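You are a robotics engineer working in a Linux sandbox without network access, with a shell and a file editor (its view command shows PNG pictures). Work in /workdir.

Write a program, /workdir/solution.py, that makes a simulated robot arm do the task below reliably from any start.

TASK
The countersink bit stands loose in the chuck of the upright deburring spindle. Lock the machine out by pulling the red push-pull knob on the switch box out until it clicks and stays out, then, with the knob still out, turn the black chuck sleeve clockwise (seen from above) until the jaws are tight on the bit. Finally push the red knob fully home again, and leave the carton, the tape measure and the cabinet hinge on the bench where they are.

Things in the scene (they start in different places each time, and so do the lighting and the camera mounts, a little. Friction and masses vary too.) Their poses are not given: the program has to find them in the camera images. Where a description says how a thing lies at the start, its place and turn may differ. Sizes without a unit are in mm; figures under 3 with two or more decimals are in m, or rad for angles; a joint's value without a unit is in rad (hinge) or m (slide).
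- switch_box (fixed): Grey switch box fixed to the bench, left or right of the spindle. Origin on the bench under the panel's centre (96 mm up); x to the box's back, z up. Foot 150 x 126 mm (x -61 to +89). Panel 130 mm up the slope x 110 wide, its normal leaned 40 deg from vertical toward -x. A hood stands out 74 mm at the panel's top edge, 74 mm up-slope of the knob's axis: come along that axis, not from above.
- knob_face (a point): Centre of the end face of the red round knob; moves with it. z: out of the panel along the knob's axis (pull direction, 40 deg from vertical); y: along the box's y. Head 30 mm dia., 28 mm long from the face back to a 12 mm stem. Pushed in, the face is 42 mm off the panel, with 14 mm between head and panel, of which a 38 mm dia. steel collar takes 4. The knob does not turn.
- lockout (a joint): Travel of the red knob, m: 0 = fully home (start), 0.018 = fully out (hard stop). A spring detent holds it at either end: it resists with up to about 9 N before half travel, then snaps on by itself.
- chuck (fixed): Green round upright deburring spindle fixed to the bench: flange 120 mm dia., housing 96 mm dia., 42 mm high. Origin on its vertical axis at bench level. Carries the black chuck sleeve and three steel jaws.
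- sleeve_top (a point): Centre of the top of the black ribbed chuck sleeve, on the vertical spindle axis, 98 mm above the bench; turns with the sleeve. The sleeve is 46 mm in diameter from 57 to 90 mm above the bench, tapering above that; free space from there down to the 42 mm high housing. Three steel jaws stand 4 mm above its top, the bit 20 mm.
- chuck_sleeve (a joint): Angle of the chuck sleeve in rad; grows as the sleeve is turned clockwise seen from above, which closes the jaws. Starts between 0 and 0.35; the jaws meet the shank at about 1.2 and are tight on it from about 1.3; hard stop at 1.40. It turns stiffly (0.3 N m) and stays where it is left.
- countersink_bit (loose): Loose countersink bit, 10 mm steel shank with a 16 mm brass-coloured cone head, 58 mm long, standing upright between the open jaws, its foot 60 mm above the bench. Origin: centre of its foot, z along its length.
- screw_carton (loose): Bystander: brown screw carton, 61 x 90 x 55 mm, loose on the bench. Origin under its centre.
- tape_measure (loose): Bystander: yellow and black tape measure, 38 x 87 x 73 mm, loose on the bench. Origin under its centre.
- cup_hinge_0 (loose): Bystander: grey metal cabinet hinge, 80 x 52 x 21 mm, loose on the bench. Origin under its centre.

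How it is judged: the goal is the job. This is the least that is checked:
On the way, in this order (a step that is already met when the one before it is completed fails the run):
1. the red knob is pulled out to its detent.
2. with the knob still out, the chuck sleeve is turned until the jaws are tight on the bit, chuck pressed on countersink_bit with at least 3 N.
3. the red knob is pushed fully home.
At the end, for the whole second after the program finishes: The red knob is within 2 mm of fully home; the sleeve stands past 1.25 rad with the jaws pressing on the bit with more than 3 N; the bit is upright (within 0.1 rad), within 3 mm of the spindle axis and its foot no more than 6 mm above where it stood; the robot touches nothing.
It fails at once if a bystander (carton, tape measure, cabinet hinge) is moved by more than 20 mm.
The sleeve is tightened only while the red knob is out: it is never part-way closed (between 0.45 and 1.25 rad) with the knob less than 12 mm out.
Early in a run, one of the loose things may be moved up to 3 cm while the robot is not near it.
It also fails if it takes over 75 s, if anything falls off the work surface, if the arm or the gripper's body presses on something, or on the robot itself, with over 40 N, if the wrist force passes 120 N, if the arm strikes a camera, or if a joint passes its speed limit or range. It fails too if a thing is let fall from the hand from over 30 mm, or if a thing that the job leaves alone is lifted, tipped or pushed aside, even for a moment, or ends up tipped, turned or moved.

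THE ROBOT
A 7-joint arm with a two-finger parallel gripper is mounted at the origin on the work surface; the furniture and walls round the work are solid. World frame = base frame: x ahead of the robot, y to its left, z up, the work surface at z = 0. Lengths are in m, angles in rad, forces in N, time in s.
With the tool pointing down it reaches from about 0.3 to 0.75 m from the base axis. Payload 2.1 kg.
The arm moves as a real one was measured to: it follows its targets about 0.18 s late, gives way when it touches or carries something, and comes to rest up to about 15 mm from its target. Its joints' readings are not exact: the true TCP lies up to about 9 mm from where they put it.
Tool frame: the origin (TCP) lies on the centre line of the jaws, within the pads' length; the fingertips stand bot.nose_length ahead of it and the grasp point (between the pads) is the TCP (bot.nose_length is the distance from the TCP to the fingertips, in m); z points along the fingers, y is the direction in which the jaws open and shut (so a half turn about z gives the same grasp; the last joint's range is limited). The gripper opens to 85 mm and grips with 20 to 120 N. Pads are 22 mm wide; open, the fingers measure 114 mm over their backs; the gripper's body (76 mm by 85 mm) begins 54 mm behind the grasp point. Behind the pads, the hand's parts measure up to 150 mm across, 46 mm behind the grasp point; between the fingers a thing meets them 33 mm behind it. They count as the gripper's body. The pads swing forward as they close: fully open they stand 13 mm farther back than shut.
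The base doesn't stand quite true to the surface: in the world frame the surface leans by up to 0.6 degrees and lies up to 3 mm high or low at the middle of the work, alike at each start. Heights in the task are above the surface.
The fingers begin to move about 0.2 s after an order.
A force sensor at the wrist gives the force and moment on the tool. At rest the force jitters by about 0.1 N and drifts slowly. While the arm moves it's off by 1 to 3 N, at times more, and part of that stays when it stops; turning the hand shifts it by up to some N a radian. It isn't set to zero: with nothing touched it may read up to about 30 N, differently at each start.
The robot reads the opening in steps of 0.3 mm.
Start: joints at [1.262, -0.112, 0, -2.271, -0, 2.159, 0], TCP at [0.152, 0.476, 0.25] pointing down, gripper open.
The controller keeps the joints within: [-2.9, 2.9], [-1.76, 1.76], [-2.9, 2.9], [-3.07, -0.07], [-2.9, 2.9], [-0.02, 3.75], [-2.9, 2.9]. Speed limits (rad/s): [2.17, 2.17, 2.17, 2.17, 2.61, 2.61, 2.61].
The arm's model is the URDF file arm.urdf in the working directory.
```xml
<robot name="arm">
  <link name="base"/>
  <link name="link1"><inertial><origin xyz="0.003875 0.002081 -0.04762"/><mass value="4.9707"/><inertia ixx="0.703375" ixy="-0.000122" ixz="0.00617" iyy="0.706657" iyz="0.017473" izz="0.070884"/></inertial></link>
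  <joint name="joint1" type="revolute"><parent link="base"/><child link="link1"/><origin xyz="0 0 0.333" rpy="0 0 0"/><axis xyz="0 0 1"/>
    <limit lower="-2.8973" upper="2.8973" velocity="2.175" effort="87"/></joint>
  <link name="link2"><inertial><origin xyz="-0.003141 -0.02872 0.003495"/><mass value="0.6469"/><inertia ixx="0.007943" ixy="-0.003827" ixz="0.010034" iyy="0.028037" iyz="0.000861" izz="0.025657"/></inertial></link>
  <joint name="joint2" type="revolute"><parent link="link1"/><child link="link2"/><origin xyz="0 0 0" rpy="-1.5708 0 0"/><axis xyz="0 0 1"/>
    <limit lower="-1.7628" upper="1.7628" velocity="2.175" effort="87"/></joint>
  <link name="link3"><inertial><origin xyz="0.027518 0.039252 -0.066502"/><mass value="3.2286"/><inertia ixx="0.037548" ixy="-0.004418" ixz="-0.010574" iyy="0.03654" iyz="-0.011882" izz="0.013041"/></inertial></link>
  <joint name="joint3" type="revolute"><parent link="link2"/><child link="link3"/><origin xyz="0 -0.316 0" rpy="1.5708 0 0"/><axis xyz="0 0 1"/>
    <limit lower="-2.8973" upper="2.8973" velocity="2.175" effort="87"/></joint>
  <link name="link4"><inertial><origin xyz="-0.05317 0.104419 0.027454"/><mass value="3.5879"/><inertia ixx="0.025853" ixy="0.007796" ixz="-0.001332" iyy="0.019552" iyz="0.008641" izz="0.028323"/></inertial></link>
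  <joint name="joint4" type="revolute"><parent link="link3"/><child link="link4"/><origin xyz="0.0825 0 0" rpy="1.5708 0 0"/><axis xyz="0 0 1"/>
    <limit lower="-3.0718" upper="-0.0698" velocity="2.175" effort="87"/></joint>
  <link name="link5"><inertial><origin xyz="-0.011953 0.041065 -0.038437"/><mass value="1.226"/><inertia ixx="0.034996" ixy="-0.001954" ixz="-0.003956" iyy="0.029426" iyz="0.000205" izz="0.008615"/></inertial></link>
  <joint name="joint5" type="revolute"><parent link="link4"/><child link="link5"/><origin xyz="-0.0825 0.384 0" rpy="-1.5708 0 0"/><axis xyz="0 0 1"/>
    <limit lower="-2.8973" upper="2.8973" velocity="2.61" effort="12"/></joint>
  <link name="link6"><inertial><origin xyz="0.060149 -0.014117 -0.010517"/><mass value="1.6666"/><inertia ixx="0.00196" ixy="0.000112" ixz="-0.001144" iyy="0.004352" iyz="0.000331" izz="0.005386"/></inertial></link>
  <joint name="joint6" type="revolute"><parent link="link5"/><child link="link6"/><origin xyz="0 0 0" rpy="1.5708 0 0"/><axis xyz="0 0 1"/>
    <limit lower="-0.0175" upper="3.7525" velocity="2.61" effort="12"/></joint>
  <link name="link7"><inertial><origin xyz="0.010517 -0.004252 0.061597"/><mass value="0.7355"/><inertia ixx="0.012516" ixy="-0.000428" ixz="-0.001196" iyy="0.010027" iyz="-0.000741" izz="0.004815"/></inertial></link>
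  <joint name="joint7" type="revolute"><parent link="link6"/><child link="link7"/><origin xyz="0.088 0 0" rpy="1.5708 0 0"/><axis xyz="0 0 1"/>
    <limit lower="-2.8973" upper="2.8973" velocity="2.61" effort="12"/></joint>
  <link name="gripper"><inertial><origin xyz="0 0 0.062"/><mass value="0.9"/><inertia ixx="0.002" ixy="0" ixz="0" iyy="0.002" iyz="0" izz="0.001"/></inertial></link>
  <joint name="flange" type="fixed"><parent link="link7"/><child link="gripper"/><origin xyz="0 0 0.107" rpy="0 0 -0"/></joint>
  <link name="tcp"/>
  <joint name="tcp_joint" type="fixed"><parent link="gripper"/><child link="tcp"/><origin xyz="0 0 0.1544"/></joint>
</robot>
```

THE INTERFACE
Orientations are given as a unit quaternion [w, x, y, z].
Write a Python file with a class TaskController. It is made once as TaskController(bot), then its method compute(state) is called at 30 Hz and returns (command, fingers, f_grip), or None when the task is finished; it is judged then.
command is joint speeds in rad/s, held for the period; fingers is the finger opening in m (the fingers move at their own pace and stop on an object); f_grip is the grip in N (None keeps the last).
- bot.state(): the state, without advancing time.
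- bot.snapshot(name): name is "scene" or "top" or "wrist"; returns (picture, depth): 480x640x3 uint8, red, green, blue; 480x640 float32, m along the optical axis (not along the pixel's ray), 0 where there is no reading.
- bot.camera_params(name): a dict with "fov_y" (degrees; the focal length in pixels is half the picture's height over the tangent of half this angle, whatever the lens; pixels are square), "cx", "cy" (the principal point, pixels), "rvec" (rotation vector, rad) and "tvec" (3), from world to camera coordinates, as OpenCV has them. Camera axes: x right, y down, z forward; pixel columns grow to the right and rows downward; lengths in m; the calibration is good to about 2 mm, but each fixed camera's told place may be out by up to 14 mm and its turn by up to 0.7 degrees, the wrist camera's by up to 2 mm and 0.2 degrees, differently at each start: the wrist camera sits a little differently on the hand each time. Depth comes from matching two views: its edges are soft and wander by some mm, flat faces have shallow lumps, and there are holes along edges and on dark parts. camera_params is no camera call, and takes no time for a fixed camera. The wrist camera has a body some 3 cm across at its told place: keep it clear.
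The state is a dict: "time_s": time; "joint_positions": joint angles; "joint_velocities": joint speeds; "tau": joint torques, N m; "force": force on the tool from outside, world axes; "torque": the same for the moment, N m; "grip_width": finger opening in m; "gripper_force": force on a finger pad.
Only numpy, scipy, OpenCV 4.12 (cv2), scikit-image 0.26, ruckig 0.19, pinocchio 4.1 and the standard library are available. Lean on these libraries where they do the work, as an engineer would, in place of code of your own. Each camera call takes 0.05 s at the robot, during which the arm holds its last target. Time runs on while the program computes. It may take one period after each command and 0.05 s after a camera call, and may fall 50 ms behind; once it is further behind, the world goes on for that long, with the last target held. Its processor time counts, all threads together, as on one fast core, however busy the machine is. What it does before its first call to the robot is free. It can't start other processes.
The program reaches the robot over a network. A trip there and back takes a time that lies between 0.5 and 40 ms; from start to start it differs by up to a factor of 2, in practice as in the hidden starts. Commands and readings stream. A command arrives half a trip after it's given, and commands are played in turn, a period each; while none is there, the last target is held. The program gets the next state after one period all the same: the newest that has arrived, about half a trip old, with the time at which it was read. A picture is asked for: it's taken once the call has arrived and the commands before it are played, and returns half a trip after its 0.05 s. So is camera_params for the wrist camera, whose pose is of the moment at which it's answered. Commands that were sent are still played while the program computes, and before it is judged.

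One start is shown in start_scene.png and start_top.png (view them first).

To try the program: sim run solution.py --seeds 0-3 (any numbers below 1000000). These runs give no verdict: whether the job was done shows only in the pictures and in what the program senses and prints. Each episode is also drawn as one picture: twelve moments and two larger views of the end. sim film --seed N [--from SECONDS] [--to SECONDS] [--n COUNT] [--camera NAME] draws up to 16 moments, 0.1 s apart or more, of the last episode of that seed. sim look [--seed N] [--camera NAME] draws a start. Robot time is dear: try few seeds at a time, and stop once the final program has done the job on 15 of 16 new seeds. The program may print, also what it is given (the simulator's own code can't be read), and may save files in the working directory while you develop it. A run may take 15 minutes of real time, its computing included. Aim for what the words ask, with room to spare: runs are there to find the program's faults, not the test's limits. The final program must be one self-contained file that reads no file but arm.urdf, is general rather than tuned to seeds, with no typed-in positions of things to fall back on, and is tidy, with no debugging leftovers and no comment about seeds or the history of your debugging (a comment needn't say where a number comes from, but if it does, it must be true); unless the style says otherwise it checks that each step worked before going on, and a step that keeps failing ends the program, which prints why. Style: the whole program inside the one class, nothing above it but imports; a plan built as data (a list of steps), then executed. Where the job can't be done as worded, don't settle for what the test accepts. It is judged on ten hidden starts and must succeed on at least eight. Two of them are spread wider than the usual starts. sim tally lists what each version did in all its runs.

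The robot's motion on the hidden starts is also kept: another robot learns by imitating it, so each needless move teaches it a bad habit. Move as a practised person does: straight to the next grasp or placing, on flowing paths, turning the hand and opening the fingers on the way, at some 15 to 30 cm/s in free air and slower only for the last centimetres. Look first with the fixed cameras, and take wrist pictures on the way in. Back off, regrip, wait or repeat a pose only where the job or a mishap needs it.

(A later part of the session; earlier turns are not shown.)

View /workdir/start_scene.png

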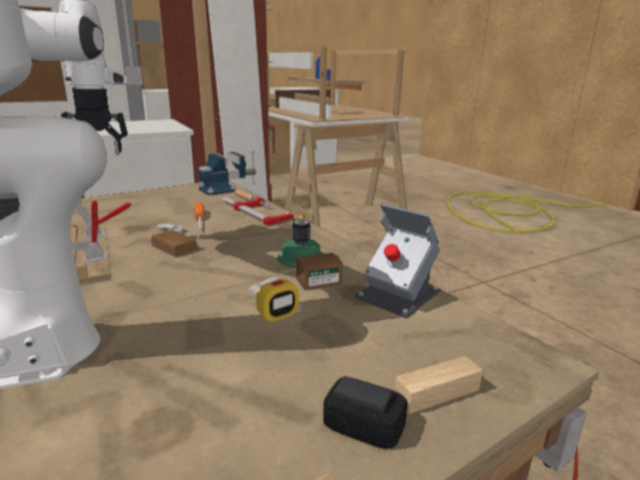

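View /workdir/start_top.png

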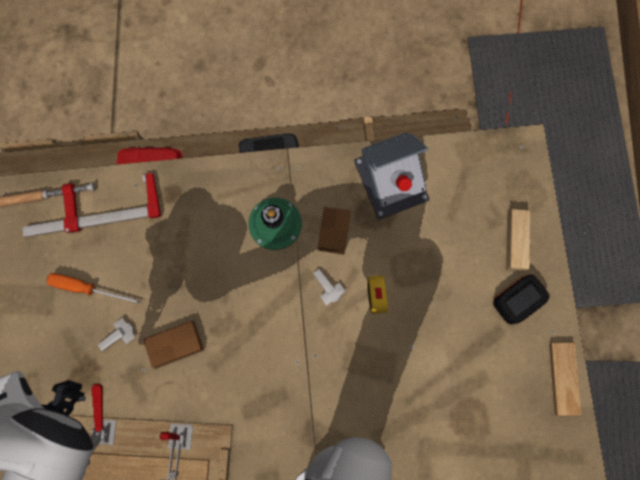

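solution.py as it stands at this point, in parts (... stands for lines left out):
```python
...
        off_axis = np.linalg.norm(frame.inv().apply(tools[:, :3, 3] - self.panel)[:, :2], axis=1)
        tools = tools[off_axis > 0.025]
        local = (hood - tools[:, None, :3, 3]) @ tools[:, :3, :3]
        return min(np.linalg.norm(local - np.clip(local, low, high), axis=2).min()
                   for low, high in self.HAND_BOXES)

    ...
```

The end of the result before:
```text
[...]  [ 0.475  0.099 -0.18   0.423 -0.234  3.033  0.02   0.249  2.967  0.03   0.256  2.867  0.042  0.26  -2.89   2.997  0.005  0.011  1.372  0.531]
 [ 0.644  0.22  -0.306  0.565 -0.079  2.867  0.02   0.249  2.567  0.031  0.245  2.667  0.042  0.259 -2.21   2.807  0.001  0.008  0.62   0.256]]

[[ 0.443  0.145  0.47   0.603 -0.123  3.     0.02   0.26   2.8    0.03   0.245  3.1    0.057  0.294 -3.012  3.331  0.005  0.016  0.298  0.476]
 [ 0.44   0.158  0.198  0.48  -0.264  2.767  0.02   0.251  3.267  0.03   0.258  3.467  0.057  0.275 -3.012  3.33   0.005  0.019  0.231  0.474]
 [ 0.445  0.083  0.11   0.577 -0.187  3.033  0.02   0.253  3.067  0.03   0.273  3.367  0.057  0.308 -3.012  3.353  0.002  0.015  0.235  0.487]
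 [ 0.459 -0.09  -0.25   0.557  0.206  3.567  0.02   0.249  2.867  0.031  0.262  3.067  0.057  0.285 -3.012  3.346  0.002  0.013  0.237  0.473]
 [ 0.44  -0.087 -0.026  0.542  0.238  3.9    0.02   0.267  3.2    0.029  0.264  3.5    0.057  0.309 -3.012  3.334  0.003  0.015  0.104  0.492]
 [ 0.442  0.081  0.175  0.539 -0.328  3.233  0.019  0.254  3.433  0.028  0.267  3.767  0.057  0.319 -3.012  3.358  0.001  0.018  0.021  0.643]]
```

```bash
cd /workdir; sed -i 's/axis=2).min()$/axis=2).min(initial=np.inf)/' solution.py; cat solution.py devtail.py > dev.py; sim run dev.py --seeds 2; python3 show.py d/r*.pkl 2
```

```text
seed 2: ran (24.43 s)
  peaks (forces smoothed over 0.04 s; joint_speed as a share of its limit): {'wrist_N': 47.7, 'joint_speed': 0.74}
  printed:
     0.02- 0.12 _survey w=85.5 stand=42.0 turned=0.00 err [ 0. -0.  0.]
          knob [0.5479 0.1954 0.096 ] 0.068 0.0422 [-1.8 -3.8  0. ]
          knob [0.545  0.2    0.0944] 0.079 0.0419 [-2.9  4.5 -1.7]
     0.12- 3.09 _reach w=70.0 stand=41.9 turned=0.00 err [ 1.2 -1.8 15.8]
     3.09- 3.76 _grip w=28.4 stand=41.9 turned=0.00 err [ 5.3 -2.2 -1.6]
     3.76- 4.46 _pull w=28.1 stand=41.9 turned=0.00 err [-6.7 -3.3 12.9]
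     4.46- 4.79 _release w=41.6 stand=41.9 turned=0.00 err [-7.2 -2.4 12.9]
     4.79- 4.91 _check_knob w=58.8 stand=59.9 turned=0.00 err [-7.2 -2.2 14.1]
          spindle [ 0.4978 -0.0892  0.0054] [-1.  -8.4  7.1]
     4.91- 7.56 _reach w=70.0 stand=59.9 turned=0.00 err [ 3.2  5.4 -4.5]
     7.56- 8.03 _grip w=42.9 stand=59.9 turned=0.00 err [3.3 3.3 3.1]
     8.03- 9.56 _tighten w=42.9 stand=59.9 turned=1.20 err [ 3.6 -1.1  3.2]
     9.56- 9.89 _release w=56.1 stand=59.9 turned=1.20 err [ 2.  -0.8  1.4]
     9.89-13.03 _reach w=0.0 stand=59.9 turned=1.20 err [-3.2 -1.6  2.5]
    13.03-13.93 _push w=-0.0 stand=59.9 turned=1.20 err [ 13.6  15.4 -16.1]
    13.93-15.22 _withdraw w=0.0 stand=59.9 turned=1.20 err [-11.1  -7.4  -8.6]
    Attempt 1 to push the knob home failed: the wrist camera does not see the knob.
    15.54-16.77 _reach w=0.0 stand=59.9 turned=1.20 err [-19.4  -4.8 -28.9]
    16.77-17.74 _push w=0.0 stand=59.9 turned=1.20 err [26.3  5.  -7.9]
    17.74-19.01 _withdraw w=0.0 stand=59.9 turned=1.20 err [-11.6 -10.1  -6.4]
    Attempt 2 to push the knob home failed: the wrist camera does not see the knob.
    19.32-20.55 _reach w=0.0 stand=59.9 turned=1.20 err [-18.2  -5.7 -28.4]
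    20.55-21.52 _push w=0.0 stand=59.9 turned=1.20 err [25.5  4.7 -8.2]
    21.52-22.78 _withdraw w=0.0 stand=59.9 turned=1.20 err [-11.4 -10.1  -6.7]
    Attempt 3 to push the knob home failed: the wrist camera does not see the knob.
    Stopped: could not push the knob home.
seed 2 drawn, picture: /workdir/pics/film_11_2.png
1 run
 0.02 _survey   v  1 e [-0.  0. -0.] F [0. 0. 0.] Mz 0.00 q7 -0.000 w 85.5 gf 0 cmd 0.00
 0.16 _reach    v  2 e [-0.  0.  0.] F [-0.  -0.1 -0. ] Mz -0.01 q7 -0.000 w 85.5 gf 0 cmd 0.01
 0.23 _reach    v  1 e [-0.  0. -0.] F [-0.1 -0.1 -0. ] Mz 0.00 q7 -0.000 w 85.5 gf 0 cmd 0.05
 0.29 _reach    v  1 e [-0.  0.  0.] F [-0.  0. -0.] Mz -0.01 q7 -0.000 w 85.5 gf 0 cmd 0.11
 0.36 _reach    v  1 e [-0.  0. -0.] F [-0.1  0.  -0. ] Mz 0.00 q7 0.000 w 85.5 gf 0 cmd 0.19
 0.42 _reach    v 10 e [-0.   0.3  0. ] F [-0.3 -0.6  0.3] Mz 0.00 q7 0.000 w 77.7 gf 0 cmd 0.28
 0.49 _reach    v 47 e [-0.1  2.   0.1] F [-0.4 -0.9  0.3] Mz 0.01 q7 0.000 w 70.3 gf 0 cmd 0.40
 0.56 _reach    v 99 e [-0.4  6.7  0.5] F [ 1.1 -1.3 -0.6] Mz 0.02 q7 0.005 w 70.0 gf 0 cmd 0.45
 0.62 _reach    v171 e [-0.4 15.6  1.2] F [ 0.5 -2.8 -1. ] Mz 0.01 q7 0.015 w 70.0 gf 0 cmd 0.46
 0.69 _reach    v256 e [-0.2 29.8  2.4] F [ 1.  -1.3  0.1] Mz 0.02 q7 0.031 w 70.0 gf 0 cmd 0.43
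 0.76 _reach    v319 e [-0.7 48.9  4.2] F [-0.5 -0.1  0.5] Mz -0.01 q7 0.053 w 70.0 gf 0 cmd 0.41
 0.82 _reach    v352 e [-2.3 71.3  6.6] F [ 0.4  0.5 -2.4] Mz 0.01 q7 0.076 w 70.0 gf 0 cmd 0.40
 0.89 _reach    v344 e [-5.5 94.1  9.3] F [-0.8  3.3 -1.6] Mz -0.00 q7 0.099 w 70.0 gf 0 cmd 0.41
 0.96 _reach    v307 e [ -9.9 115.2  12. ] F [ 0.   0.8 -2.1] Mz -0.02 q7 0.122 w 70.0 gf 0 cmd 0.42
 1.02 _reach    v258 e [-15.1 133.1  14.1] F [-0.   1.9 -0.9] Mz -0.02 q7 0.147 w 70.0 gf 0 cmd 0.41
 1.09 _reach    v216 e [-20.6 147.7  15.2] F [-0.4  2.   0.1] Mz -0.00 q7 0.173 w 70.0 gf 0 cmd 0.38
 1.16 _reach    v194 e [-26.2 160.   15.3] F [-2.   0.3 -0.6] Mz -0.00 q7 0.202 w 70.0 gf 0 cmd 0.35
 1.23 _reach    v198 e [-31.8 171.7  14.8] F [-3.   0.3 -0.6] Mz 0.03 q7 0.232 w 70.0 gf 0 cmd 0.37
 1.29 _reach    v225 e [-37.9 184.3  14. ] F [-1.7  2.1 -0.6] Mz 0.01 q7 0.262 w 70.0 gf 0 cmd 0.37
 1.36 _reach    v265 e [-45.1 198.9  13.6] F [-2.7 -0.9  2.2] Mz 0.02 q7 0.289 w 70.0 gf 0 cmd 0.35
 1.43 _reach    v299 e [-53.5 215.7  14.2] F [-2.1  1.   2. ] Mz 0.03 q7 0.313 w 70.0 gf 0 cmd 0.37
 1.49 _reach    v326 e [-63.2 234.3  15.8] F [0.  1.8 1.1] Mz 0.01 q7 0.333 w 70.0 gf 0 cmd 0.43
 1.56 _reach    v330 e [-73.9 253.2  18.4] F [-0.2 -1.3  0.6] Mz 0.01 q7 0.353 w 70.0 gf 0 cmd 0.47
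 1.62 _reach    v311 e [-85.1 271.2  21.5] F [-0.2  1.9  1.5] Mz -0.00 q7 0.373 w 70.0 gf 0 cmd 0.49
 1.69 _reach    v281 e [-96.2 287.3  24.5] F [-1.   2.3  1.4] Mz 0.01 q7 0.397 w 70.0 gf 0 cmd 0.49
 1.76 _reach    v246 e [-106.4  301.3   27.4] F [-0.9  3.5  0.6] Mz 0.02 q7 0.424 w 70.0 gf 0 cmd 0.48
 1.82 _reach    v225 e [-115.8  313.6   29.9] F [0.  1.  1.9] Mz 0.01 q7 0.456 w 70.0 gf 0 cmd 0.53
 1.89 _reach    v219 e [-124.7  325.1   32. ] F [-1.2  0.8 -2.3] Mz 0.03 q7 0.489 w 70.0 gf 0 cmd 0.77
 1.96 _reach    v231 e [-133.7  336.8   34.1] F [-2.9  0.4 -1.3] Mz 0.05 q7 0.524 w 70.0 gf 0 cmd 1.12
 2.02 _reach    v255 e [-143.5  349.5   36.2] F [-2.8 -1.6 -0.4] Mz 0.05 q7 0.559 w 70.0 gf 0 cmd 1.54
 2.17 _reach    v238 e [-166.9  381.1   42.3] F [-0.5  0.5 -0.2] Mz -0.04 q7 0.648 w 70.0 gf 0 cmd 1.37
 2.24 _reach    v153 e [-10.9  -0.3 -95.3] F [-2.5  2.3 -0.8] Mz -0.03 q7 0.674 w 70.0 gf 0 cmd 1.46
 2.31 _reach    v146 e [ -7.7   5.5 -88.5] F [-0.2  2.  -1. ] Mz -0.03 q7 0.713 w 70.0 gf 0 cmd 1.23
 2.38 _reach    v165 e [ -4.3   6.5 -79.1] F [-2.2  2.1 -2.2] Mz -0.02 q7 0.775 w 70.0 gf 0 cmd 0.93
 2.44 _reach    v201 e [ -3.8   3.5 -67.3] F [-2.8  1.6 -1.9] Mz 0.04 q7 0.849 w 70.0 gf 0 cmd 0.70
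 2.51 _reach    v232 e [ -4.7   3.1 -54.7] F [-0.8  0.9 -1.4] Mz 0.08 q7 0.923 w 70.0 gf 0 cmd 0.65
 2.66 _reach    v152 e [-16.9  -0.9 -27.1] F [-4.4  0.1  0.8] Mz 0.08 q7 1.046 w 70.0 gf 0 cmd 0.74
 2.73 _reach    v 99 e [-17.7   0.2 -18.9] F [-2.3  0.   1.8] Mz 0.05 q7 1.069 w 70.0 gf 0 cmd 0.80
 2.79 _reach    v 96 e [-14.5   1.4 -14.5] F [-3.7  0.9  2.5] Mz 0.04 q7 1.088 w 70.0 gf 0 cmd 0.55
 2.86 _reach    v123 e [ -7.2   2.2 -13.7] F [-2.6  0.3  0.1] Mz 0.06 q7 1.118 w 70.0 gf 0 cmd 0.28
 2.92 _reach    v112 e [  0.8   2.5 -14.6] F [-1.9 -0.3 -0.7] Mz 0.06 q7 1.156 w 70.0 gf 0 cmd 0.29
 2.99 _reach    v 63 e [  6.6   2.5 -15.5] F [-0.5  1.6 -1.3] Mz 0.06 q7 1.190 w 70.0 gf 0 cmd 0.23
 3.06 _reach    v 30 e [  8.8   2.2 -14.7] F [-1.3  1.6 -2.1] Mz 0.05 q7 1.214 w 70.0 gf 0 cmd 0.16
 3.12 _grip     v 79 e [  7.3   1.5 -11.6] F [-1.2  1.4 -1.5] Mz 0.03 q7 1.224 w 70.0 gf 0 cmd 0.06
 3.19 _grip     v105 e [ 3.4  0.8 -6.8] F [-1.8  1.5 -1.3] Mz 0.03 q7 1.225 w 70.0 gf 0 cmd 0.04
 3.26 _grip     v107 e [-1.3  0.7 -1.4] F [-2.9  1.7 -0.1] Mz 0.05 q7 1.225 w 70.0 gf 0 cmd 0.12
 3.33 _grip     v 76 e [-5.   0.7  3.5] F [-2.   1.7 -0. ] Mz 0.04 q7 1.225 w 70.0 gf 0 cmd 0.16
 3.39 _grip     v 33 e [-6.6  0.6  6.7] F [-2.1  1.2 -0.3] Mz 0.06 q7 1.225 w 70.0 gf 0 cmd 0.15
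 3.46 _grip     v 31 e [-5.7  0.3  7.7] F [-2.2  0.8 -0.1] Mz 0.05 q7 1.226 w 70.0 gf 0 cmd 0.12
 3.52 _grip     v 53 e [-3.  -0.5  7.1] F [-1.2  0.8 -1. ] Mz 0.07 q7 1.227 w 61.9 gf 0 cmd 0.09
 3.59 _grip     v 50 e [ 0.3 -1.4  6.3] F [-1.2  1.1 -0.9] Mz 0.06 q7 1.228 w 52.1 gf 0 cmd 0.10
 3.66 _grip     v 37 e [ 2.9 -2.1  5.1] F [-1.9  1.2 -0.7] Mz 0.05 q7 1.229 w 41.9 gf 0 cmd 0.09
 3.73 _grip     v 66 e [3.8 1.1 4.3] F [-5.6  6.1 -3.2] Mz -0.56 q7 1.229 w 31.8 gf 2 cmd 0.00
 3.79 _pull     v  5 e [3.6 2.5 3.6] F [-0.8 -0.3  5.9] Mz 0.14 q7 1.229 w 28.4 gf 52 cmd 0.22
 3.86 _pull     v  3 e [3.6 2.4 3.6] F [-0.2  0.5  6.8] Mz 0.03 q7 1.229 w 28.4 gf 52 cmd 0.22
 3.92 _pull     v  2 e [3.6 2.4 3.6] F [0.1 0.9 6.3] Mz -0.05 q7 1.229 w 28.4 gf 52 cmd 0.22
 3.99 _pull     v  1 e [3.6 2.3 3.6] F [-0.1  1.1  7.1] Mz -0.08 q7 1.229 w 28.4 gf 52 cmd 0.22
 4.06 _pull     v  3 e [3.7 2.3 3.5] F [-0.6  2.   8.1] Mz -0.12 q7 1.229 w 28.4 gf 52 cmd 0.22
 4.12 _pull     v 15 e [3.6 2.3 3. ] F [-1.1  2.2  7.3] Mz -0.06 q7 1.229 w 28.4 gf 52 cmd 0.22
 4.19 _pull     v 32 e [3.3 2.3 1.5] F [-1.1  2.   6.6] Mz -0.01 q7 1.229 w 28.4 gf 52 cmd 0.22
 4.26 _pull     v 50 e [ 2.8  2.3 -1.2] F [-0.5  2.8  5.9] Mz 0.04 q7 1.229 w 28.4 gf 52 cmd 0.22
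 4.33 _pull     v 72 e [ 2.   2.2 -5.2] F [-1.8  3.8  2.5] Mz 0.01 q7 1.227 w 28.4 gf 52 cmd 0.22
 4.39 _pull     v 95 e [  1.    2.3 -10.7] F [-5.   4.4 -3.4] Mz -0.07 q7 1.221 w 28.4 gf 53 cmd 0.22
 4.46 _release  v 50 e [  0.    2.8 -14.6] F [ 13.3 -12.9  57.8] Mz 1.88 q7 1.214 w 28.1 gf 60 cmd 0.51
 4.53 _release  v  1 e [  0.2   2.4 -14.5] F [ 7.2 -5.  40.4] Mz 1.00 q7 1.207 w 28.1 gf 62 cmd 0.37
 4.59 _release  v  3 e [  0.3   2.3 -14.3] F [ 3.5 -0.9 21.2] Mz 0.45 q7 1.200 w 28.1 gf 65 cmd 0.27
 4.66 _release  v  1 e [  0.3   2.4 -14.3] F [ 3.8 -1.2 20. ] Mz 0.50 q7 1.199 w 28.1 gf 65 cmd 0.19
 4.72 _release  v 14 e [ -0.    2.4 -14. ] F [-1.7  1.1  0. ] Mz 0.07 q7 1.199 w 31.8 gf 0 cmd 0.14
 4.79 _check_knob v 20 e [ -0.3   1.9 -14.9] F [-1.6  0.5 -0.4] Mz 0.07 q7 1.199 w 41.6 gf 0 cmd 0.00
 4.94 _reach    v  2 e [ 0.2 -1.2 -1.3] F [-1.7  1.2 -0.7] Mz 0.03 q7 1.199 w 63.5 gf 0 cmd 0.06
 5.01 _reach    v  1 e [ 0.2 -1.2 -1.3] F [-1.7  1.2 -0.6] Mz 0.04 q7 1.199 w 70.0 gf 0 cmd 0.10
 5.08 _reach    v  1 e [ 0.2 -1.2 -1.3] F [-1.6  1.1 -0.6] Mz 0.04 q7 1.199 w 70.0 gf 0 cmd 0.37
 5.14 _reach    v  1 e [ 0.  -1.2 -1.3] F [-1.8  1.2 -0.8] Mz 0.06 q7 1.199 w 70.0 gf 0 cmd 0.69
 5.21 _reach    v  6 e [-0.2 -1.2 -1.2] F [-1.7  1.3 -0.6] Mz 0.04 q7 1.199 w 70.0 gf 0 cmd 1.06
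 5.28 _reach    v 11 e [-0.4 -1.2 -1.5] F [-1.6  1.  -0.4] Mz 0.04 q7 1.199 w 70.0 gf 0 cmd 1.52
 5.34 _reach    v 34 e [-0.2 -1.3 -2.9] F [-2.4  0.7 -0.1] Mz 0.08 q7 1.189 w 70.0 gf 0 cmd 1.79
 5.41 _reach    v 64 e [ 0.8 -0.6 -5.9] F [-3.3 -0.2 -0.3] Mz 0.05 q7 1.147 w 70.0 gf 0 cmd 1.71
 5.47 _reach    v 99 e [  2.1   0.8 -10.9] F [-2.2  1.6  0.5] Mz 0.04 q7 1.073 w 70.0 gf 0 cmd 1.47
 5.54 _reach    v136 e [  2.6   2.1 -18.5] F [-2.6  1.2 -1.3] Mz 0.03 q7 0.977 w 70.0 gf 0 cmd 1.26
 5.61 _reach    v178 e [  1.1   2.3 -28.8] F [-1.6 -0.1 -1.1] Mz 0.02 q7 0.874 w 70.0 gf 0 cmd 1.39
 5.67 _reach    v222 e [ -3.    0.9 -41.5] F [-0.6  1.6  1.4] Mz 0.05 q7 0.779 w 70.0 gf 0 cmd 1.23
 5.74 _reach    v252 e [ -9.1  -1.  -56.1] F [-0.   1.8 -0.4] Mz 0.06 q7 0.696 w 70.0 gf 0 cmd 1.38
 5.81 _reach    v258 e [-15.8  -1.  -71.8] F [-2.  -1.2  1.7] Mz 0.09 q7 0.621 w 70.0 gf 0 cmd 1.51
 5.88 _reach    v244 e [-21.6   3.9 -86.6] F [-1.7  2.  -1.4] Mz 0.08 q7 0.546 w 70.0 gf 0 cmd 1.57
 5.94 _reach    v255 e [-23.6  14.9 -98.1] F [-4.3 -0.  -1.2] Mz 0.10 q7 0.465 w 70.0 gf 0 cmd 1.54
 6.01 _reach    v335 e [ -20.3   32.8 -104.2] F [-4.  -0.6 -0.9] Mz 0.07 q7 0.375 w 70.0 gf 0 cmd 1.41
 6.08 _reach    v402 e [ -13.    56.4 -104.7] F [-3.8 -0.7 -3.9] Mz 0.04 q7 0.274 w 70.0 gf 0 cmd 1.26
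 6.14 _reach    v412 e [  -5.4   82.5 -101.7] F [-2.7  0.9 -1.3] Mz 0.01 q7 0.167 w 70.0 gf 0 cmd 1.16
 6.21 _reach    v366 e [  0.5 107.3 -96. ] F [-2.2  1.3 -0.6] Mz -0.01 q7 0.062 w 70.0 gf 0 cmd 1.14
 6.28 _reach    v288 e [  3.4 127.5 -88.5] F [-2.8  5.7 -0.7] Mz -0.01 q7 -0.035 w 70.0 gf 0 cmd 1.20
 6.34 _reach    v215 e [  3.9 141.8 -80. ] F [-1.2  0.  -0.1] Mz -0.01 q7 -0.121 w 70.0 gf 0 cmd 1.32
 6.41 _reach    v166 e [  3.2 151.2 -71.6] F [-2.3  1.4  0.7] Mz -0.01 q7 -0.198 w 70.0 gf 0 cmd 1.45
 6.47 _reach    v144 e [  2.6 158.6 -64.5] F [ 0.8 -0.6 -0.5] Mz 0.02 q7 -0.272 w 70.0 gf 0 cmd 1.54
 6.54 _reach    v170 e [  3.  167.6 -59.5] F [1.4 0.5 1.1] Mz 0.04 q7 -0.349 w 70.0 gf 0 cmd 1.56
 6.61 _reach    v242 e [  4.2 180.9 -57.3] F [-0.6 -0.2  2.8] Mz 0.03 q7 -0.433 w 70.0 gf 0 cmd 1.47
 6.67 _reach    v331 e [ 52.7 -52.9 -97. ] F [-0.7 -1.   2.2] Mz 0.02 q7 -0.527 w 70.0 gf 0 cmd 1.07
 6.74 _reach    v391 e [ 37.5 -34.2 -98.9] F [2.8 1.4 0.8] Mz 0.02 q7 -0.629 w 70.0 gf 0 cmd 0.60
 6.81 _reach    v400 e [ 25.4 -20.8 -92.9] F [ 3.6  2.1 -3.3] Mz 0.00 q7 -0.733 w 70.0 gf 0 cmd 0.67
 6.96 _reach    v219 e [-10.7   7.3 -81. ] F [-3.6  2.8 -1.1] Mz 0.00 q7 -0.897 w 70.0 gf 0 cmd 0.68
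 7.03 _reach    v156 e [-15.9  10.3 -71. ] F [-2.6  1.5 -0.1] Mz 0.03 q7 -0.920 w 70.0 gf 0 cmd 0.59
 7.09 _reach    v238 e [-12.4   8.7 -59.5] F [-3.2  2.1 -1.7] Mz -0.00 q7 -0.921 w 70.0 gf 0 cmd 0.41
 7.16 _reach    v320 e [ -1.9   2.9 -45.1] F [-0.4  2.9 -2.3] Mz -0.00 q7 -0.912 w 70.0 gf 0 cmd 0.19
 7.22 _reach    v324 e [ 10.5  -5.5 -29.4] F [ 0.3  0.1 -0.1] Mz 0.01 q7 -0.892 w 70.0 gf 0 cmd 0.24
 7.29 _reach    v249 e [ 20.  -13.5 -14.7] F [ 0.  -0.6 -0.4] Mz 0.01 q7 -0.871 w 70.0 gf 0 cmd 0.29
 7.36 _reach    v123 e [ 24.2 -17.4  -3.4] F [ 2.6 -0.9 -1.1] Mz 0.07 q7 -0.859 w 70.0 gf 1 cmd 0.21
 7.42 _reach    v113 e [ 22.6 -15.4   2.6] F [-0.6 -0.3  1.7] Mz 0.01 q7 -0.857 w 70.0 gf 0 cmd 0.13
 7.49 _reach    v171 e [ 15.2 -10.2   4.9] F [ 0.7 -0.1  1.3] Mz 0.01 q7 -0.857 w 70.0 gf 0 cmd 0.10
 7.56 _grip     v195 e [ 5.9 -2.   4.5] F [-0.   1.1 -0.2] Mz 0.01 q7 -0.859 w 70.0 gf 0 cmd 0.12
 7.62 _grip     v165 e [-2.9  6.2  3. ] F [-2.   2.2 -0.4] Mz -0.03 q7 -0.867 w 70.0 gf 0 cmd 0.18
 7.69 _grip     v 47 e [-8.6 11.9  0.9] F [ 5.4 -7.2  5.5] Mz -0.34 q7 -0.878 w 70.0 gf 7 cmd 0.18
 7.76 _grip     v 38 e [-8.5 10.2  0.5] F [-2.2  0.   0.7] Mz -0.01 q7 -0.883 w 70.0 gf 0 cmd 0.06
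 7.83 _grip     v 75 e [-5.9  7.7 -0.6] F [-3.2  1.1 -0.8] Mz 0.01 q7 -0.885 w 70.0 gf 0 cmd 0.02
 7.89 _grip     v 96 e [-1.6  3.9 -1.5] F [-2.7  0.8 -0.6] Mz 0.01 q7 -0.885 w 61.9 gf 0 cmd 0.05
 7.96 _grip     v 87 e [ 2.9 -0.3 -2.1] F [-1.3 -0.5 -0.6] Mz 0.02 q7 -0.885 w 52.1 gf 0 cmd 0.09
 8.03 _tighten  v 27 e [ 4.7 -0.4 -3.1] F [  3.3  -7.1 -12.9] Mz -0.24 q7 -0.885 w 42.9 gf 83 cmd 0.20
 8.09 _tighten  v  4 e [ 4.7 -0.7 -3.3] F [1.8 2.6 0.1] Mz -0.23 q7 -0.885 w 42.9 gf 85 cmd 0.60
 8.16 _tighten  v  3 e [ 4.7 -0.7 -3.3] F [1.7 2.8 0.9] Mz -0.22 q7 -0.885 w 42.9 gf 85 cmd 1.00
 8.22 _tighten  v  1 e [ 4.7 -0.7 -3.2] F [1.6 2.8 1. ] Mz -0.08 q7 -0.884 w 42.9 gf 85 cmd 1.20
 8.29 _tighten  v  2 e [ 4.7 -0.7 -3.3] F [1.3 3.5 1.9] Mz 0.33 q7 -0.872 w 42.9 gf 85 cmd 1.20
 8.36 _tighten  v  5 e [ 4.6 -0.6 -3.3] F [1.9 4.9 4. ] Mz 0.34 q7 -0.838 w 42.9 gf 84 cmd 1.20
 8.43 _tighten  v  5 e [ 4.6 -0.4 -3.3] F [2.6 6.7 4.7] Mz 0.34 q7 -0.782 w 42.9 gf 84 cmd 1.20
 8.49 _tighten  v  4 e [ 4.6 -0.1 -3.3] F [2.4 7.  5.2] Mz 0.33 q7 -0.715 w 42.9 gf 84 cmd 1.20
 8.56 _tighten  v  6 e [ 4.6  0.2 -3.3] F [2.7 5.3 5.7] Mz 0.34 q7 -0.642 w 42.9 gf 84 cmd 1.20
 8.62 _tighten  v  3 e [ 4.5  0.5 -3.3] F [2.3 5.2 5.9] Mz 0.33 q7 -0.566 w 42.9 gf 84 cmd 1.20
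 8.69 _tighten  v  6 e [ 4.4  0.8 -3.3] F [2.9 5.4 5.5] Mz 0.35 q7 -0.488 w 42.9 gf 84 cmd 1.20
 8.76 _tighten  v  4 e [ 4.2  1.1 -3.3] F [3.4 4.5 5.6] Mz 0.34 q7 -0.410 w 42.9 gf 84 cmd 1.20
 8.82 _tighten  v  6 e [ 4.1  1.4 -3.3] F [1.7 5.1 4.9] Mz 0.35 q7 -0.330 w 42.9 gf 84 cmd 1.20
 8.89 _tighten  v  5 e [ 3.9  1.7 -3.3] F [2.4 4.4 4.6] Mz 0.35 q7 -0.251 w 42.9 gf 84 cmd 1.20
 8.96 _tighten  v  5 e [ 3.6  2.  -3.3] F [1.7 4.6 5.4] Mz 0.36 q7 -0.172 w 42.9 gf 84 cmd 1.00
 9.03 _tighten  v  5 e [ 3.4  2.2 -3.3] F [2.3 5.1 5.2] Mz 0.36 q7 -0.092 w 42.9 gf 84 cmd 0.80
 9.09 _tighten  v  4 e [ 3.1  2.4 -3.3] F [3.1 4.5 5.1] Mz 0.36 q7 -0.014 w 42.9 gf 84 cmd 0.60
< truncated lines 163-217 >
...2.76 _reach    v238 e [-14.3  23.4 -31.9] F [-0.5  3.6 -0.2] Mz -0.08 q7 0.936 w 0.0 gf 0 cmd 0.59
12.82 _reach    v157 e [-12.8  27.4 -19.8] F [-1.3  2.   0.2] Mz -0.12 q7 0.978 w 0.0 gf 0 cmd 0.36
12.89 _reach    v158 e [ -9.9  23.7 -11.4] F [-2.9  1.7  0.7] Mz -0.10 q7 1.023 w 0.0 gf 0 cmd 0.13
12.96 _reach    v198 e [-5.9 13.6 -6.4] F [-1.3  2.6  0.1] Mz 0.01 q7 1.068 w 0.0 gf 0 cmd 0.17
13.03 _push     v191 e [-1.7  1.4 -3.8] F [-1.8 -0.2 -1.5] Mz 0.09 q7 1.104 w 0.0 gf 0 cmd 0.16
13.09 _push     v133 e [ 1.6 -9.  -2.6] F [-1.  -1.1 -0.5] Mz 0.16 q7 1.128 w 0.0 gf 0 cmd 0.16
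13.16 _push     v 48 e [  3.5 -14.6  -1.7] F [-0.7 -0.3 -0.6] Mz 0.16 q7 1.139 w 0.0 gf 0 cmd 0.16
13.22 _push     v 17 e [  4.5 -15.7  -0.7] F [-1.8  0.8 -0.7] Mz 0.05 q7 1.142 w 0.0 gf 0 cmd 0.16
13.29 _push     v 20 e [  4.8 -15.6   0.4] F [-1.5  0.3 -0.9] Mz 0.04 q7 1.144 w 0.0 gf 0 cmd 0.16
13.36 _push     v 25 e [  4.8 -15.2   1.7] F [-1.9  0.8 -0.5] Mz 0.05 q7 1.148 w 0.0 gf 0 cmd 0.16
13.43 _push     v 19 e [  4.9 -14.9   3.4] F [-3.   2.  -7.5] Mz -0.06 q7 1.152 w -0.0 gf 3 cmd 0.16
13.49 _push     v  9 e [  5.  -14.9   4.3] F [-3.3  1.7 -7.5] Mz -0.10 q7 1.156 w 0.0 gf 3 cmd 0.16
13.56 _push     v 11 e [  5.1 -14.9   4.9] F [-3.3  1.6 -7.6] Mz -0.08 q7 1.161 w 0.0 gf 2 cmd 0.16
13.62 _push     v 20 e [  5.3 -14.8   6. ] F [-2.8  2.2 -7.3] Mz -0.07 q7 1.166 w 0.0 gf 2 cmd 0.16
13.69 _push     v 32 e [  5.5 -14.8   7.7] F [-2.1  1.6 -5.6] Mz -0.04 q7 1.171 w 0.0 gf 2 cmd 0.16
13.76 _push     v 46 e [  6.  -14.8  10.3] F [-1.9  1.5 -3.2] Mz 0.03 q7 1.175 w 0.0 gf 1 cmd 0.16
13.82 _push     v 65 e [  6.3 -14.7  14. ] F [-1.7  1.8 -1. ] Mz 0.07 q7 1.180 w 0.0 gf 0 cmd 0.16
13.89 _push     v 73 e [  5.7 -14.3  18.7] F [-1.8  0.4 -1.6] Mz 0.04 q7 1.185 w 0.0 gf 0 cmd 0.16
13.96 _withdraw v 19 e [  5.9 -14.9  21.7] F [ -8.7   5.7 -31.3] Mz -0.82 q7 1.191 w 0.0 gf 11 cmd 0.12
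14.03 _withdraw v  4 e [  5.8 -15.   21.5] F [ -5.7   3.4 -16.5] Mz -0.35 q7 1.199 w 0.0 gf 6 cmd 0.18
14.09 _withdraw v  2 e [  5.8 -14.9  21.4] F [ -5.    2.9 -15.4] Mz -0.27 q7 1.203 w 0.0 gf 5 cmd 0.33
14.16 _withdraw v  2 e [  5.8 -14.9  21.4] F [ -5.2   2.6 -15.5] Mz -0.23 q7 1.203 w 0.0 gf 6 cmd 0.57
14.22 _withdraw v  2 e [  5.8 -14.8  21.4] F [ -5.6   2.6 -15.5] Mz -0.24 q7 1.203 w 0.0 gf 6 cmd 0.84
14.29 _withdraw v  5 e [  6.  -14.9  21.3] F [ -6.5   2.1 -12.4] Mz -0.19 q7 1.203 w 0.0 gf 5 cmd 1.09
14.36 _withdraw v 14 e [  6.1 -14.6  20.8] F [-4.9 -0.2 -3.9] Mz 0.23 q7 1.203 w -0.0 gf 2 cmd 1.40
14.43 _withdraw v 73 e [  7.3 -13.2  19.2] F [-2.2  0.8  0.3] Mz 0.12 q7 1.184 w -0.0 gf 0 cmd 1.24
14.49 _withdraw v144 e [10.1 -8.4 14.6] F [-1.6  1.   1.7] Mz 0.05 q7 1.136 w 0.0 gf 0 cmd 1.01
14.56 _withdraw v212 e [12.8 -2.7  4.6] F [-2.5 -0.2  1.6] Mz 0.02 q7 1.063 w 0.0 gf 0 cmd 0.70
14.62 _withdraw v268 e [ 13.1   1.3 -10.8] F [-1.   0.5 -0.5] Mz 0.01 q7 0.983 w 0.0 gf 0 cmd 0.32
14.69 _withdraw v296 e [  9.9   2.4 -29.3] F [ 1.1  1.3 -2. ] Mz 0.03 q7 0.913 w 0.0 gf 0 cmd 0.24
14.76 _withdraw v281 e [  3.5   1.4 -47.7] F [-1.1  0.3 -3.3] Mz 0.04 q7 0.862 w 0.0 gf 0 cmd 0.34
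14.82 _withdraw v220 e [ -4.6  -0.1 -62.3] F [-2.   0.1 -3. ] Mz 0.09 q7 0.831 w 0.0 gf 0 cmd 0.51
14.89 _withdraw v147 e [-13.2  -0.3 -70.7] F [-2.   0.2 -2.8] Mz 0.10 q7 0.814 w 0.0 gf 0 cmd 0.52
14.96 _withdraw v109 e [-20.7   1.  -72.5] F [-4.1  1.8 -3.5] Mz 0.09 q7 0.804 w 0.0 gf 0 cmd 0.38
15.03 _withdraw v 91 e [-15.4   4.   -9.1] F [-3.8  2.3 -1.6] Mz 0.03 q7 0.796 w 0.0 gf 0 cmd 0.27
15.09 _withdraw v 79 e [-17.5   6.4  -4.6] F [-3.5  0.6 -1.5] Mz 0.00 q7 0.789 w 0.0 gf 0 cmd 0.19
15.16 _withdraw v 68 e [-17.3   7.2   0.1] F [-2.8  1.  -0.2] Mz 0.01 q7 0.785 w 0.0 gf 0 cmd 0.12
15.22 _check_knob v 83 e [0. 0. 0.] F [-1.8  0.7 -0.2] Mz 0.04 q7 0.782 w 0.0 gf 0 cmd 0.00
15.38 _check_knob v 79 e [12.2 -3.8  2.9] F [-1.5 -0.4 -1.3] Mz 0.06 q7 0.781 w 0.0 gf 0 cmd 0.27
15.44 _check_knob v 54 e [16.3 -5.7  2.5] F [-1.   0.6 -0.9] Mz 0.06 q7 0.781 w 0.0 gf 0 cmd 0.27
15.51 _check_knob v  6 e [17.7 -6.7  2.1] F [-1.8  0.  -2. ] Mz 0.08 q7 0.781 w 0.0 gf 0 cmd 0.21
15.57 _reach    v 18 e [17.3 -6.7  2.3] F [-1.5  0.8 -1.4] Mz 0.02 q7 0.781 w 0.0 gf 0 cmd 0.19
15.64 _reach    v 51 e [15.3 -6.4  3.2] F [-1.   1.1 -1.1] Mz 0.04 q7 0.781 w 0.0 gf 0 cmd 0.24
15.71 _reach    v 67 e [11.6 -5.8  4.5] F [-0.9  0.8 -1. ] Mz 0.04 q7 0.781 w 0.0 gf 0 cmd 0.47
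15.78 _reach    v 64 e [ 7.3 -5.2  5.3] F [-1.4  0.5 -0.6] Mz 0.03 q7 0.781 w 0.0 gf 0 cmd 0.79
15.84 _reach    v 56 e [ 3.5 -4.6  5. ] F [-2.2  0.3 -0.6] Mz 0.07 q7 0.781 w 0.0 gf 0 cmd 1.14
15.91 _reach    v 67 e [ 1.  -2.8  3. ] F [-2.  -0.6  0.5] Mz 0.06 q7 0.778 w 0.0 gf 0 cmd 1.42
15.97 _reach    v104 e [-0.6  0.2 -1.5] F [-0.7  1.6  0.9] Mz 0.05 q7 0.763 w 0.0 gf 0 cmd 0.54
16.04 _reach    v150 e [-2.7  3.1 -9.1] F [-1.6  2.5  0.8] Mz 0.02 q7 0.737 w 0.0 gf 0 cmd 1.17
16.11 _reach    v210 e [-27.9  10.5 -78. ] F [-4.4  1.6  1. ] Mz -0.01 q7 0.701 w 0.0 gf 0 cmd 1.85
16.18 _reach    v235 e [-23.    8.1 -91.6] F [-3.8  1.3 -1.2] Mz 0.04 q7 0.678 w 0.0 gf 0 cmd 2.05
16.24 _reach    v179 e [ -12.8    4.5 -100.3] F [-0.8  1.5 -3.9] Mz 0.07 q7 0.678 w 0.0 gf 0 cmd 1.70
16.31 _reach    v203 e [  -0.8    3.1 -100.4] F [ 0.3 -0.1 -5.2] Mz 0.07 q7 0.705 w 0.0 gf 0 cmd 1.26
16.38 _reach    v219 e [ 10.3   3.2 -92.3] F [ 1.2  1.7 -5.4] Mz 0.06 q7 0.770 w 0.0 gf 0 cmd 0.88
16.44 _reach    v297 e [ 13.1   3.3 -76.2] F [ 0.4  0.8 -2.9] Mz 0.04 q7 0.855 w 0.0 gf 0 cmd 0.59
16.51 _reach    v402 e [  5.3   2.9 -54.3] F [ 0.   2.9 -2.4] Mz 0.04 q7 0.941 w 0.0 gf 0 cmd 0.37
16.57 _reach    v422 e [ -9.    2.7 -30.4] F [-2.   3.2  1.1] Mz 0.05 q7 1.013 w 0.0 gf 0 cmd 0.33
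16.64 _reach    v351 e [-24.    3.   -8.9] F [-4.2  1.6  2.1] Mz 0.07 q7 1.063 w 0.0 gf 0 cmd 0.27
16.71 _reach    v196 e [-32.7   3.5   7.1] F [-6.5  1.8  2.1] Mz 0.03 q7 1.089 w 0.0 gf 0 cmd 0.33
16.77 _push     v128 e [-31.1   3.2  15.9] F [-5.6  1.9  1.9] Mz 0.02 q7 1.100 w 0.0 gf 0 cmd 0.16
16.84 _push     v230 e [-19.9   1.2  17.3] F [-3.7  1.3  1.7] Mz 0.05 q7 1.104 w 0.0 gf 0 cmd 0.16
16.91 _push     v261 e [-3.9 -2.1 12.9] F [ 0.8  2.9 -3.6] Mz 0.06 q7 1.105 w 0.0 gf 0 cmd 0.16
16.98 _push     v190 e [10.1 -5.   7.2] F [ 0.1  1.  -1.1] Mz 0.09 q7 1.108 w 0.0 gf 0 cmd 0.16
17.04 _push     v 95 e [18.5 -6.7  3.2] F [-0.   0.5 -2. ] Mz 0.08 q7 1.112 w 0.0 gf 0 cmd 0.16
17.11 _push     v 24 e [22.  -7.3  1.8] F [-0.8 -0.1 -0.8] Mz 0.07 q7 1.116 w 0.0 gf 0 cmd 0.16
17.18 _push     v  9 e [22.3 -7.   1.8] F [-2.7  1.1 -1.1] Mz 0.05 q7 1.121 w 0.0 gf 0 cmd 0.16
17.24 _push     v 19 e [21.8 -6.3  2.3] F [-1.6  0.4 -1.1] Mz 0.05 q7 1.126 w 0.0 gf 0 cmd 0.16
17.31 _push     v 31 e [21.  -5.4  3.4] F [-1.5  0.7 -1.3] Mz 0.04 q7 1.131 w 0.0 gf 0 cmd 0.16
17.38 _push     v 37 e [20.2 -4.4  5.1] F [-1.8 -0.3 -1.2] Mz 0.06 q7 1.135 w 0.0 gf 0 cmd 0.16
17.44 _push     v 39 e [19.6 -3.5  7.4] F [-2.6  0.8 -0.1] Mz 0.04 q7 1.140 w 0.0 gf 0 cmd 0.16
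17.51 _push     v 41 e [19.4 -2.8 10. ] F [-2.   1.1 -0.2] Mz 0.05 q7 1.145 w 0.0 gf 0 cmd 0.16
17.57 _push     v 43 e [19.3 -2.6 12.8] F [-1.2  0.7 -0.5] Mz 0.04 q7 1.151 w 0.0 gf 0 cmd 0.16
17.64 _push     v 45 e [19.3 -2.6 15.7] F [-2.   1.2 -1.5] Mz 0.05 q7 1.156 w 0.0 gf 0 cmd 0.16
17.71 _push     v 46 e [19.3 -2.6 18.8] F [-2.1  1.8 -0.9] Mz 0.03 q7 1.161 w 0.0 gf 0 cmd 0.16
17.77 _withdraw v 13 e [19.6 -2.7 19.4] F [ -9.2   4.1 -18.4] Mz -0.38 q7 1.166 w 0.0 gf 8 cmd 0.10
17.84 _withdraw v  2 e [19.3 -2.6 19.3] F [ -5.2   3.1 -14.6] Mz -0.33 q7 1.172 w 0.0 gf 7 cmd 0.16
17.91 _withdraw v  2 e [19.4 -2.6 19.3] F [ -6.2   2.9 -14.1] Mz -0.23 q7 1.176 w 0.0 gf 6 cmd 0.31
17.98 _withdraw v  1 e [19.4 -2.6 19.3] F [ -6.3   3.1 -14.6] Mz -0.29 q7 1.176 w 0.0 gf 7 cmd 0.55
18.04 _withdraw v  0 e [19.4 -2.6 19.3] F [ -6.3   3.2 -14.7] Mz -0.29 q7 1.176 w 0.0 gf 7 cmd 0.83
18.11 _withdraw v  3 e [19.4 -2.6 19.2] F [ -6.2   2.8 -13. ] Mz -0.26 q7 1.176 w 0.0 gf 6 cmd 1.08
18.18 _withdraw v 10 e [19.4 -2.7 18.7] F [-2.6  2.1 -2.2] Mz -0.06 q7 1.176 w 0.0 gf 1 cmd 1.33
18.24 _withdraw v 40 e [19.7 -2.7 17.3] F [-0.9  0.8  0.7] Mz 0.06 q7 1.164 w 0.0 gf 0 cmd 1.22
18.31 _withdraw v109 e [19.6 -2.2 12.5] F [-0.5  0.6  1.1] Mz 0.04 q7 1.124 w 0.0 gf 0 cmd 1.00
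18.38 _withdraw v195 e [17.9 -1.6  2.6] F [-0.2  1.9  0.8] Mz 0.03 q7 1.059 w 0.0 gf 0 cmd 0.69
18.44 _withdraw v268 e [ 13.8  -1.8 -12.3] F [ 0.1 -0.9 -0.2] Mz 0.03 q7 0.985 w 0.0 gf 0 cmd 0.32
18.51 _withdraw v302 e [  7.1  -3.1 -30.3] F [-0.2 -1.9  1.5] Mz 0.06 q7 0.918 w 0.0 gf 0 cmd 0.24
18.57 _withdraw v276 e [ -0.8  -4.4 -48.1] F [-1.9 -1.9  1. ] Mz 0.10 q7 0.867 w 0.0 gf 0 cmd 0.34
18.64 _withdraw v205 e [ -8.5  -4.  -62.3] F [-1.1 -0.8 -3.4] Mz 0.11 q7 0.834 w 0.0 gf 0 cmd 0.50
18.71 _withdraw v127 e [-15.2  -1.3 -70.4] F [-2.4  0.1 -3.2] Mz 0.07 q7 0.813 w 0.0 gf 0 cmd 0.51
18.77 _withdraw v101 e [-10.    2.9 -12.2] F [-1.3 -0.6 -1.9] Mz 0.05 q7 0.799 w 0.0 gf 0 cmd 0.38
18.84 _withdraw v 85 e [-13.3   7.3  -9.1] F [-1.8  1.5  0.2] Mz 0.00 q7 0.789 w 0.0 gf 0 cmd 0.24
18.91 _withdraw v 71 e [-14.8   9.9  -5. ] F [-1.4  1.7  0.2] Mz 0.01 q7 0.783 w 0.0 gf 0 cmd 0.19
18.98 _withdraw v 67 e [-14.8   9.8  -0.7] F [-2.6  0.5  0.7] Mz 0.03 q7 0.780 w 0.0 gf 0 cmd 0.12
19.12 _check_knob v 85 e [ 6.  -4.   4.4] F [-1.1  1.9 -0.4] Mz 0.03 q7 0.780 w 0.0 gf 0 cmd 0.69
19.18 _check_knob v 71 e [10.1 -7.2  5.4] F [-1.5  0.8 -0.4] Mz 0.06 q7 0.780 w 0.0 gf 0 cmd 0.30
19.25 _check_knob v 40 e [13.1 -9.7  5.8] F [-1.1  0.8 -0.7] Mz 0.09 q7 0.780 w 0.0 gf 0 cmd 0.29
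19.32 _reach    v  3 e [ 13.8 -10.4   5.7] F [-2.1  0.8 -0.7] Mz 0.08 q7 0.780 w 0.0 gf 0 cmd 0.23
19.38 _reach    v  7 e [ 13.7 -10.3   5.8] F [-1.5  0.7 -0.2] Mz 0.07 q7 0.780 w 0.0 gf 0 cmd 0.26
19.45 _reach    v 28 e [12.8 -9.6  5.9] F [-1.6  0.2 -0.1] Mz 0.06 q7 0.780 w 0.0 gf 0 cmd 0.34
19.52 _reach    v 44 e [10.7 -8.2  5.9] F [-1.7  1.2 -0.2] Mz 0.06 q7 0.780 w 0.0 gf 0 cmd 0.63
19.58 _reach    v 59 e [ 7.9 -6.2  5.3] F [-2.3  1.1  0.1] Mz 0.06 q7 0.780 w 0.0 gf 0 cmd 0.96
19.65 _reach    v 74 e [ 4.8 -3.6  3.5] F [-1.5  1.5  0.5] Mz 0.05 q7 0.779 w 0.0 gf 0 cmd 1.25
19.72 _reach    v 94 e [ 2.3 -0.4 -0.1] F [-3.1  2.1  0.1] Mz 0.05 q7 0.773 w 0.0 gf 0 cmd 1.48
19.78 _reach    v124 e [-0.3  2.9 -5.8] F [-2.   2.2 -0.1] Mz 0.02 q7 0.753 w 0.0 gf 0 cmd 1.09
19.85 _reach    v169 e [-27.5  13.8 -74.1] F [-3.6  3.1  1. ] Mz -0.01 q7 0.720 w 0.0 gf 0 cmd 1.46
19.92 _reach    v210 e [-27.2  12.1 -86.6] F [-5.   0.9  0.3] Mz -0.00 q7 0.685 w 0.0 gf 0 cmd 2.05
19.98 _reach    v205 e [-19.5   7.5 -97.1] F [-1.7  1.7 -3.1] Mz 0.08 q7 0.677 w 0.0 gf 0 cmd 1.80
20.05 _reach    v179 e [  -9.     3.8 -100.6] F [-1.2  0.2 -4.7] Mz 0.09 q7 0.686 w 0.0 gf 0 cmd 1.48
20.12 _reach    v219 e [  3.5   2.3 -96.2] F [ 0.3  0.1 -3.7] Mz 0.07 q7 0.735 w 0.0 gf 0 cmd 1.03
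20.18 _reach    v251 e [ 11.7   2.1 -83.7] F [ 1.7 -0.5 -3.6] Mz 0.04 q7 0.813 w 0.0 gf 0 cmd 0.69
20.25 _reach    v349 e [ 10.    1.8 -64.3] F [ 0.7  0.5 -1.5] Mz 0.06 q7 0.902 w 0.0 gf 0 cmd 0.40
20.32 _reach    v416 e [ -0.9   1.9 -40.9] F [-0.5  2.  -1.1] Mz 0.07 q7 0.982 w 0.0 gf 0 cmd 0.32
20.38 _reach    v395 e [-15.7   2.6 -17.9] F [-2.3  1.2  1.6] Mz 0.07 q7 1.042 w 0.0 gf 0 cmd 0.29
20.45 _reach    v270 e [-28.2   3.8   0.8] F [-3.9  1.3  0.9] Mz 0.04 q7 1.079 w 0.0 gf 0 cmd 0.31
20.52 _reach    v127 e [-31.9   4.4  12.8] F [-6.   1.   3.1] Mz 0.02 q7 1.096 w 0.0 gf 0 cmd 0.37
20.58 _push     v171 e [-25.5   3.6  17.4] F [-4.3  0.9  4. ] Mz 0.01 q7 1.101 w 0.0 gf 0 cmd 0.16
20.65 _push     v256 e [-11.6   0.7  15. ] F [-1.8 -1.8  0.2] Mz 0.04 q7 1.103 w 0.0 gf 0 cmd 0.16
20.72 _push     v230 e [ 3.7 -2.6  9.4] F [ 0.2 -0.8  0. ] Mz 0.09 q7 1.106 w 0.0 gf 0 cmd 0.16
20.78 _push     v140 e [14.8 -4.9  4.4] F [ 0.  -0.3 -1.5] Mz 0.08 q7 1.109 w 0.0 gf 0 cmd 0.16
20.85 _push     v 53 e [20.3 -6.2  1.6] F [-0.9  1.  -1.8] Mz 0.07 q7 1.113 w 0.0 gf 0 cmd 0.16
20.92 _push     v  3 e [21.7 -6.6  1.1] F [-1.2  0.7 -1.4] Mz 0.06 q7 1.118 w 0.0 gf 0 cmd 0.16
20.98 _push     v 13 e [21.5 -6.4  1.3] F [-1.5  0.8 -0.9] Mz 0.05 q7 1.123 w 0.0 gf 0 cmd 0.16
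21.05 _push     v 26 e [20.7 -5.9  2. ] F [-1.5  0.1 -1.5] Mz 0.06 q7 1.128 w 0.0 gf 0 cmd 0.16
21.12 _push     v 31 e [19.8 -5.1  3.5] F [-1.8  0.6 -1.4] Mz 0.05 q7 1.133 w 0.0 gf 0 cmd 0.16
21.18 _push     v 38 e [19.2 -4.1  5.5] F [-2.5  0.9 -1.6] Mz 0.05 q7 1.138 w 0.0 gf 0 cmd 0.16
21.25 _push     v 42 e [18.8 -3.2  7.9] F [-2.7  0.2 -1.1] Mz 0.03 q7 1.143 w 0.0 gf 0 cmd 0.16
21.32 _push     v 42 e [18.7 -2.7 10.7] F [-1.9 -0.2 -1.4] Mz 0.05 q7 1.148 w 0.0 gf 0 cmd 0.16
21.38 _push     v 44 e [18.7 -2.6 13.5] F [-1.9  0.5 -0.6] Mz 0.06 q7 1.153 w 0.0 gf 0 cmd 0.16
21.45 _push     v 46 e [18.7 -2.6 16.5] F [-2.2  1.  -1.2] Mz 0.05 q7 1.158 w 0.0 gf 0 cmd 0.16
21.52 _withdraw v 31 e [18.7 -2.7 19.5] F [ -3.8   4.3 -21. ] Mz -0.45 q7 1.163 w 0.0 gf 12 cmd 0.00
21.58 _withdraw v  2 e [18.9 -2.6 19.3] F [ -7.7   3.4 -15.7] Mz -0.26 q7 1.169 w 0.0 gf 7 cmd 0.14
21.65 _withdraw v  3 e [18.7 -2.6 19.3] F [ -5.6   3.2 -14.5] Mz -0.27 q7 1.174 w 0.0 gf 7 cmd 0.21
21.72 _withdraw v  2 e [18.8 -2.6 19.3] F [ -5.9   3.  -13.9] Mz -0.22 q7 1.176 w 0.0 gf 6 cmd 0.43
21.78 _withdraw v  2 e [18.8 -2.6 19.3] F [ -5.9   2.9 -13.6] Mz -0.23 q7 1.176 w 0.0 gf 6 cmd 0.69
21.85 _withdraw v  1 e [18.8 -2.6 19.3] F [ -5.9   3.  -13.6] Mz -0.24 q7 1.176 w 0.0 gf 6 cmd 0.97
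21.92 _withdraw v  7 e [18.8 -2.6 19. ] F [-4.4  2.4 -7.6] Mz -0.11 q7 1.176 w 0.0 gf 3 cmd 1.26
21.98 _withdraw v 21 e [18.9 -2.7 18.2] F [-1.9  2.   0.1] Mz 0.05 q7 1.173 w 0.0 gf 0 cmd 1.30
22.05 _withdraw v 75 e [19.2 -2.5 15.2] F [-0.9  1.9  0.3] Mz 0.05 q7 1.146 w 0.0 gf 0 cmd 1.10
22.12 _withdraw v156 e [18.4 -1.7  7.6] F [-1.1  1.9 -0. ] Mz 0.03 q7 1.092 w 0.0 gf 0 cmd 0.84
22.18 _withdraw v239 e [15.6 -1.5 -5.2] F [-0.   0.8 -0.5] Mz 0.02 q7 1.021 w 0.0 gf 0 cmd 0.48
22.25 _withdraw v292 e [ 10.2  -2.4 -22.3] F [-2.4  3.2 -0.5] Mz 0.04 q7 0.949 w 0.0 gf 0 cmd 0.18
22.32 _withdraw v294 e [  2.8  -3.9 -40.5] F [-0.6  0.4 -1.7] Mz 0.08 q7 0.889 w 0.0 gf 0 cmd 0.30
22.38 _withdraw v240 e [ -5.1  -4.5 -56.7] F [-0.   1.5 -3.7] Mz 0.09 q7 0.848 w 0.0 gf 0 cmd 0.45
22.45 _withdraw v159 e [-12.3  -2.8 -67.6] F [-3.3  0.9 -3.3] Mz 0.09 q7 0.822 w 0.0 gf 0 cmd 0.52
22.52 _withdraw v104 e [-18.2   0.9 -71.9] F [-2.5  0.4 -2.2] Mz 0.09 q7 0.804 w 0.0 gf 0 cmd 0.45
22.58 _withdraw v101 e [-12.1   5.6 -10.5] F [-1.6  3.3 -0.4] Mz 0.02 q7 0.793 w 0.0 gf 0 cmd 0.28
22.65 _withdraw v 76 e [-14.3   9.2  -6.7] F [-1.9  2.2 -1.5] Mz -0.01 q7 0.785 w 0.0 gf 0 cmd 0.20
22.72 _withdraw v 64 e [-15.1  10.2  -2.3] F [-2.4  1.6 -1. ] Mz -0.00 q7 0.781 w 0.0 gf 0 cmd 0.15
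22.78 _check_knob v 72 e [0. 0. 0.] F [-3.1  1.4 -1.6] Mz 0.02 q7 0.780 w 0.0 gf 0 cmd 0.00
22.93 _check_knob v 76 e [ 8.8 -6.3  4.7] F [-1.9  1.5 -0.1] Mz 0.05 q7 0.780 w 0.0 gf 0 cmd 0.29
23.00 _check_knob v 57 e [12.3 -9.2  5.1] F [-2.4  1.1 -1.1] Mz 0.07 q7 0.780 w 0.0 gf 0 cmd 0.29
23.07 _check_knob v  9 e [ 14.  -10.7   5.2] F [-1.3 -0.2 -0.4] Mz 0.10 q7 0.780 w 0.0 gf 0 cmd 0.25
```

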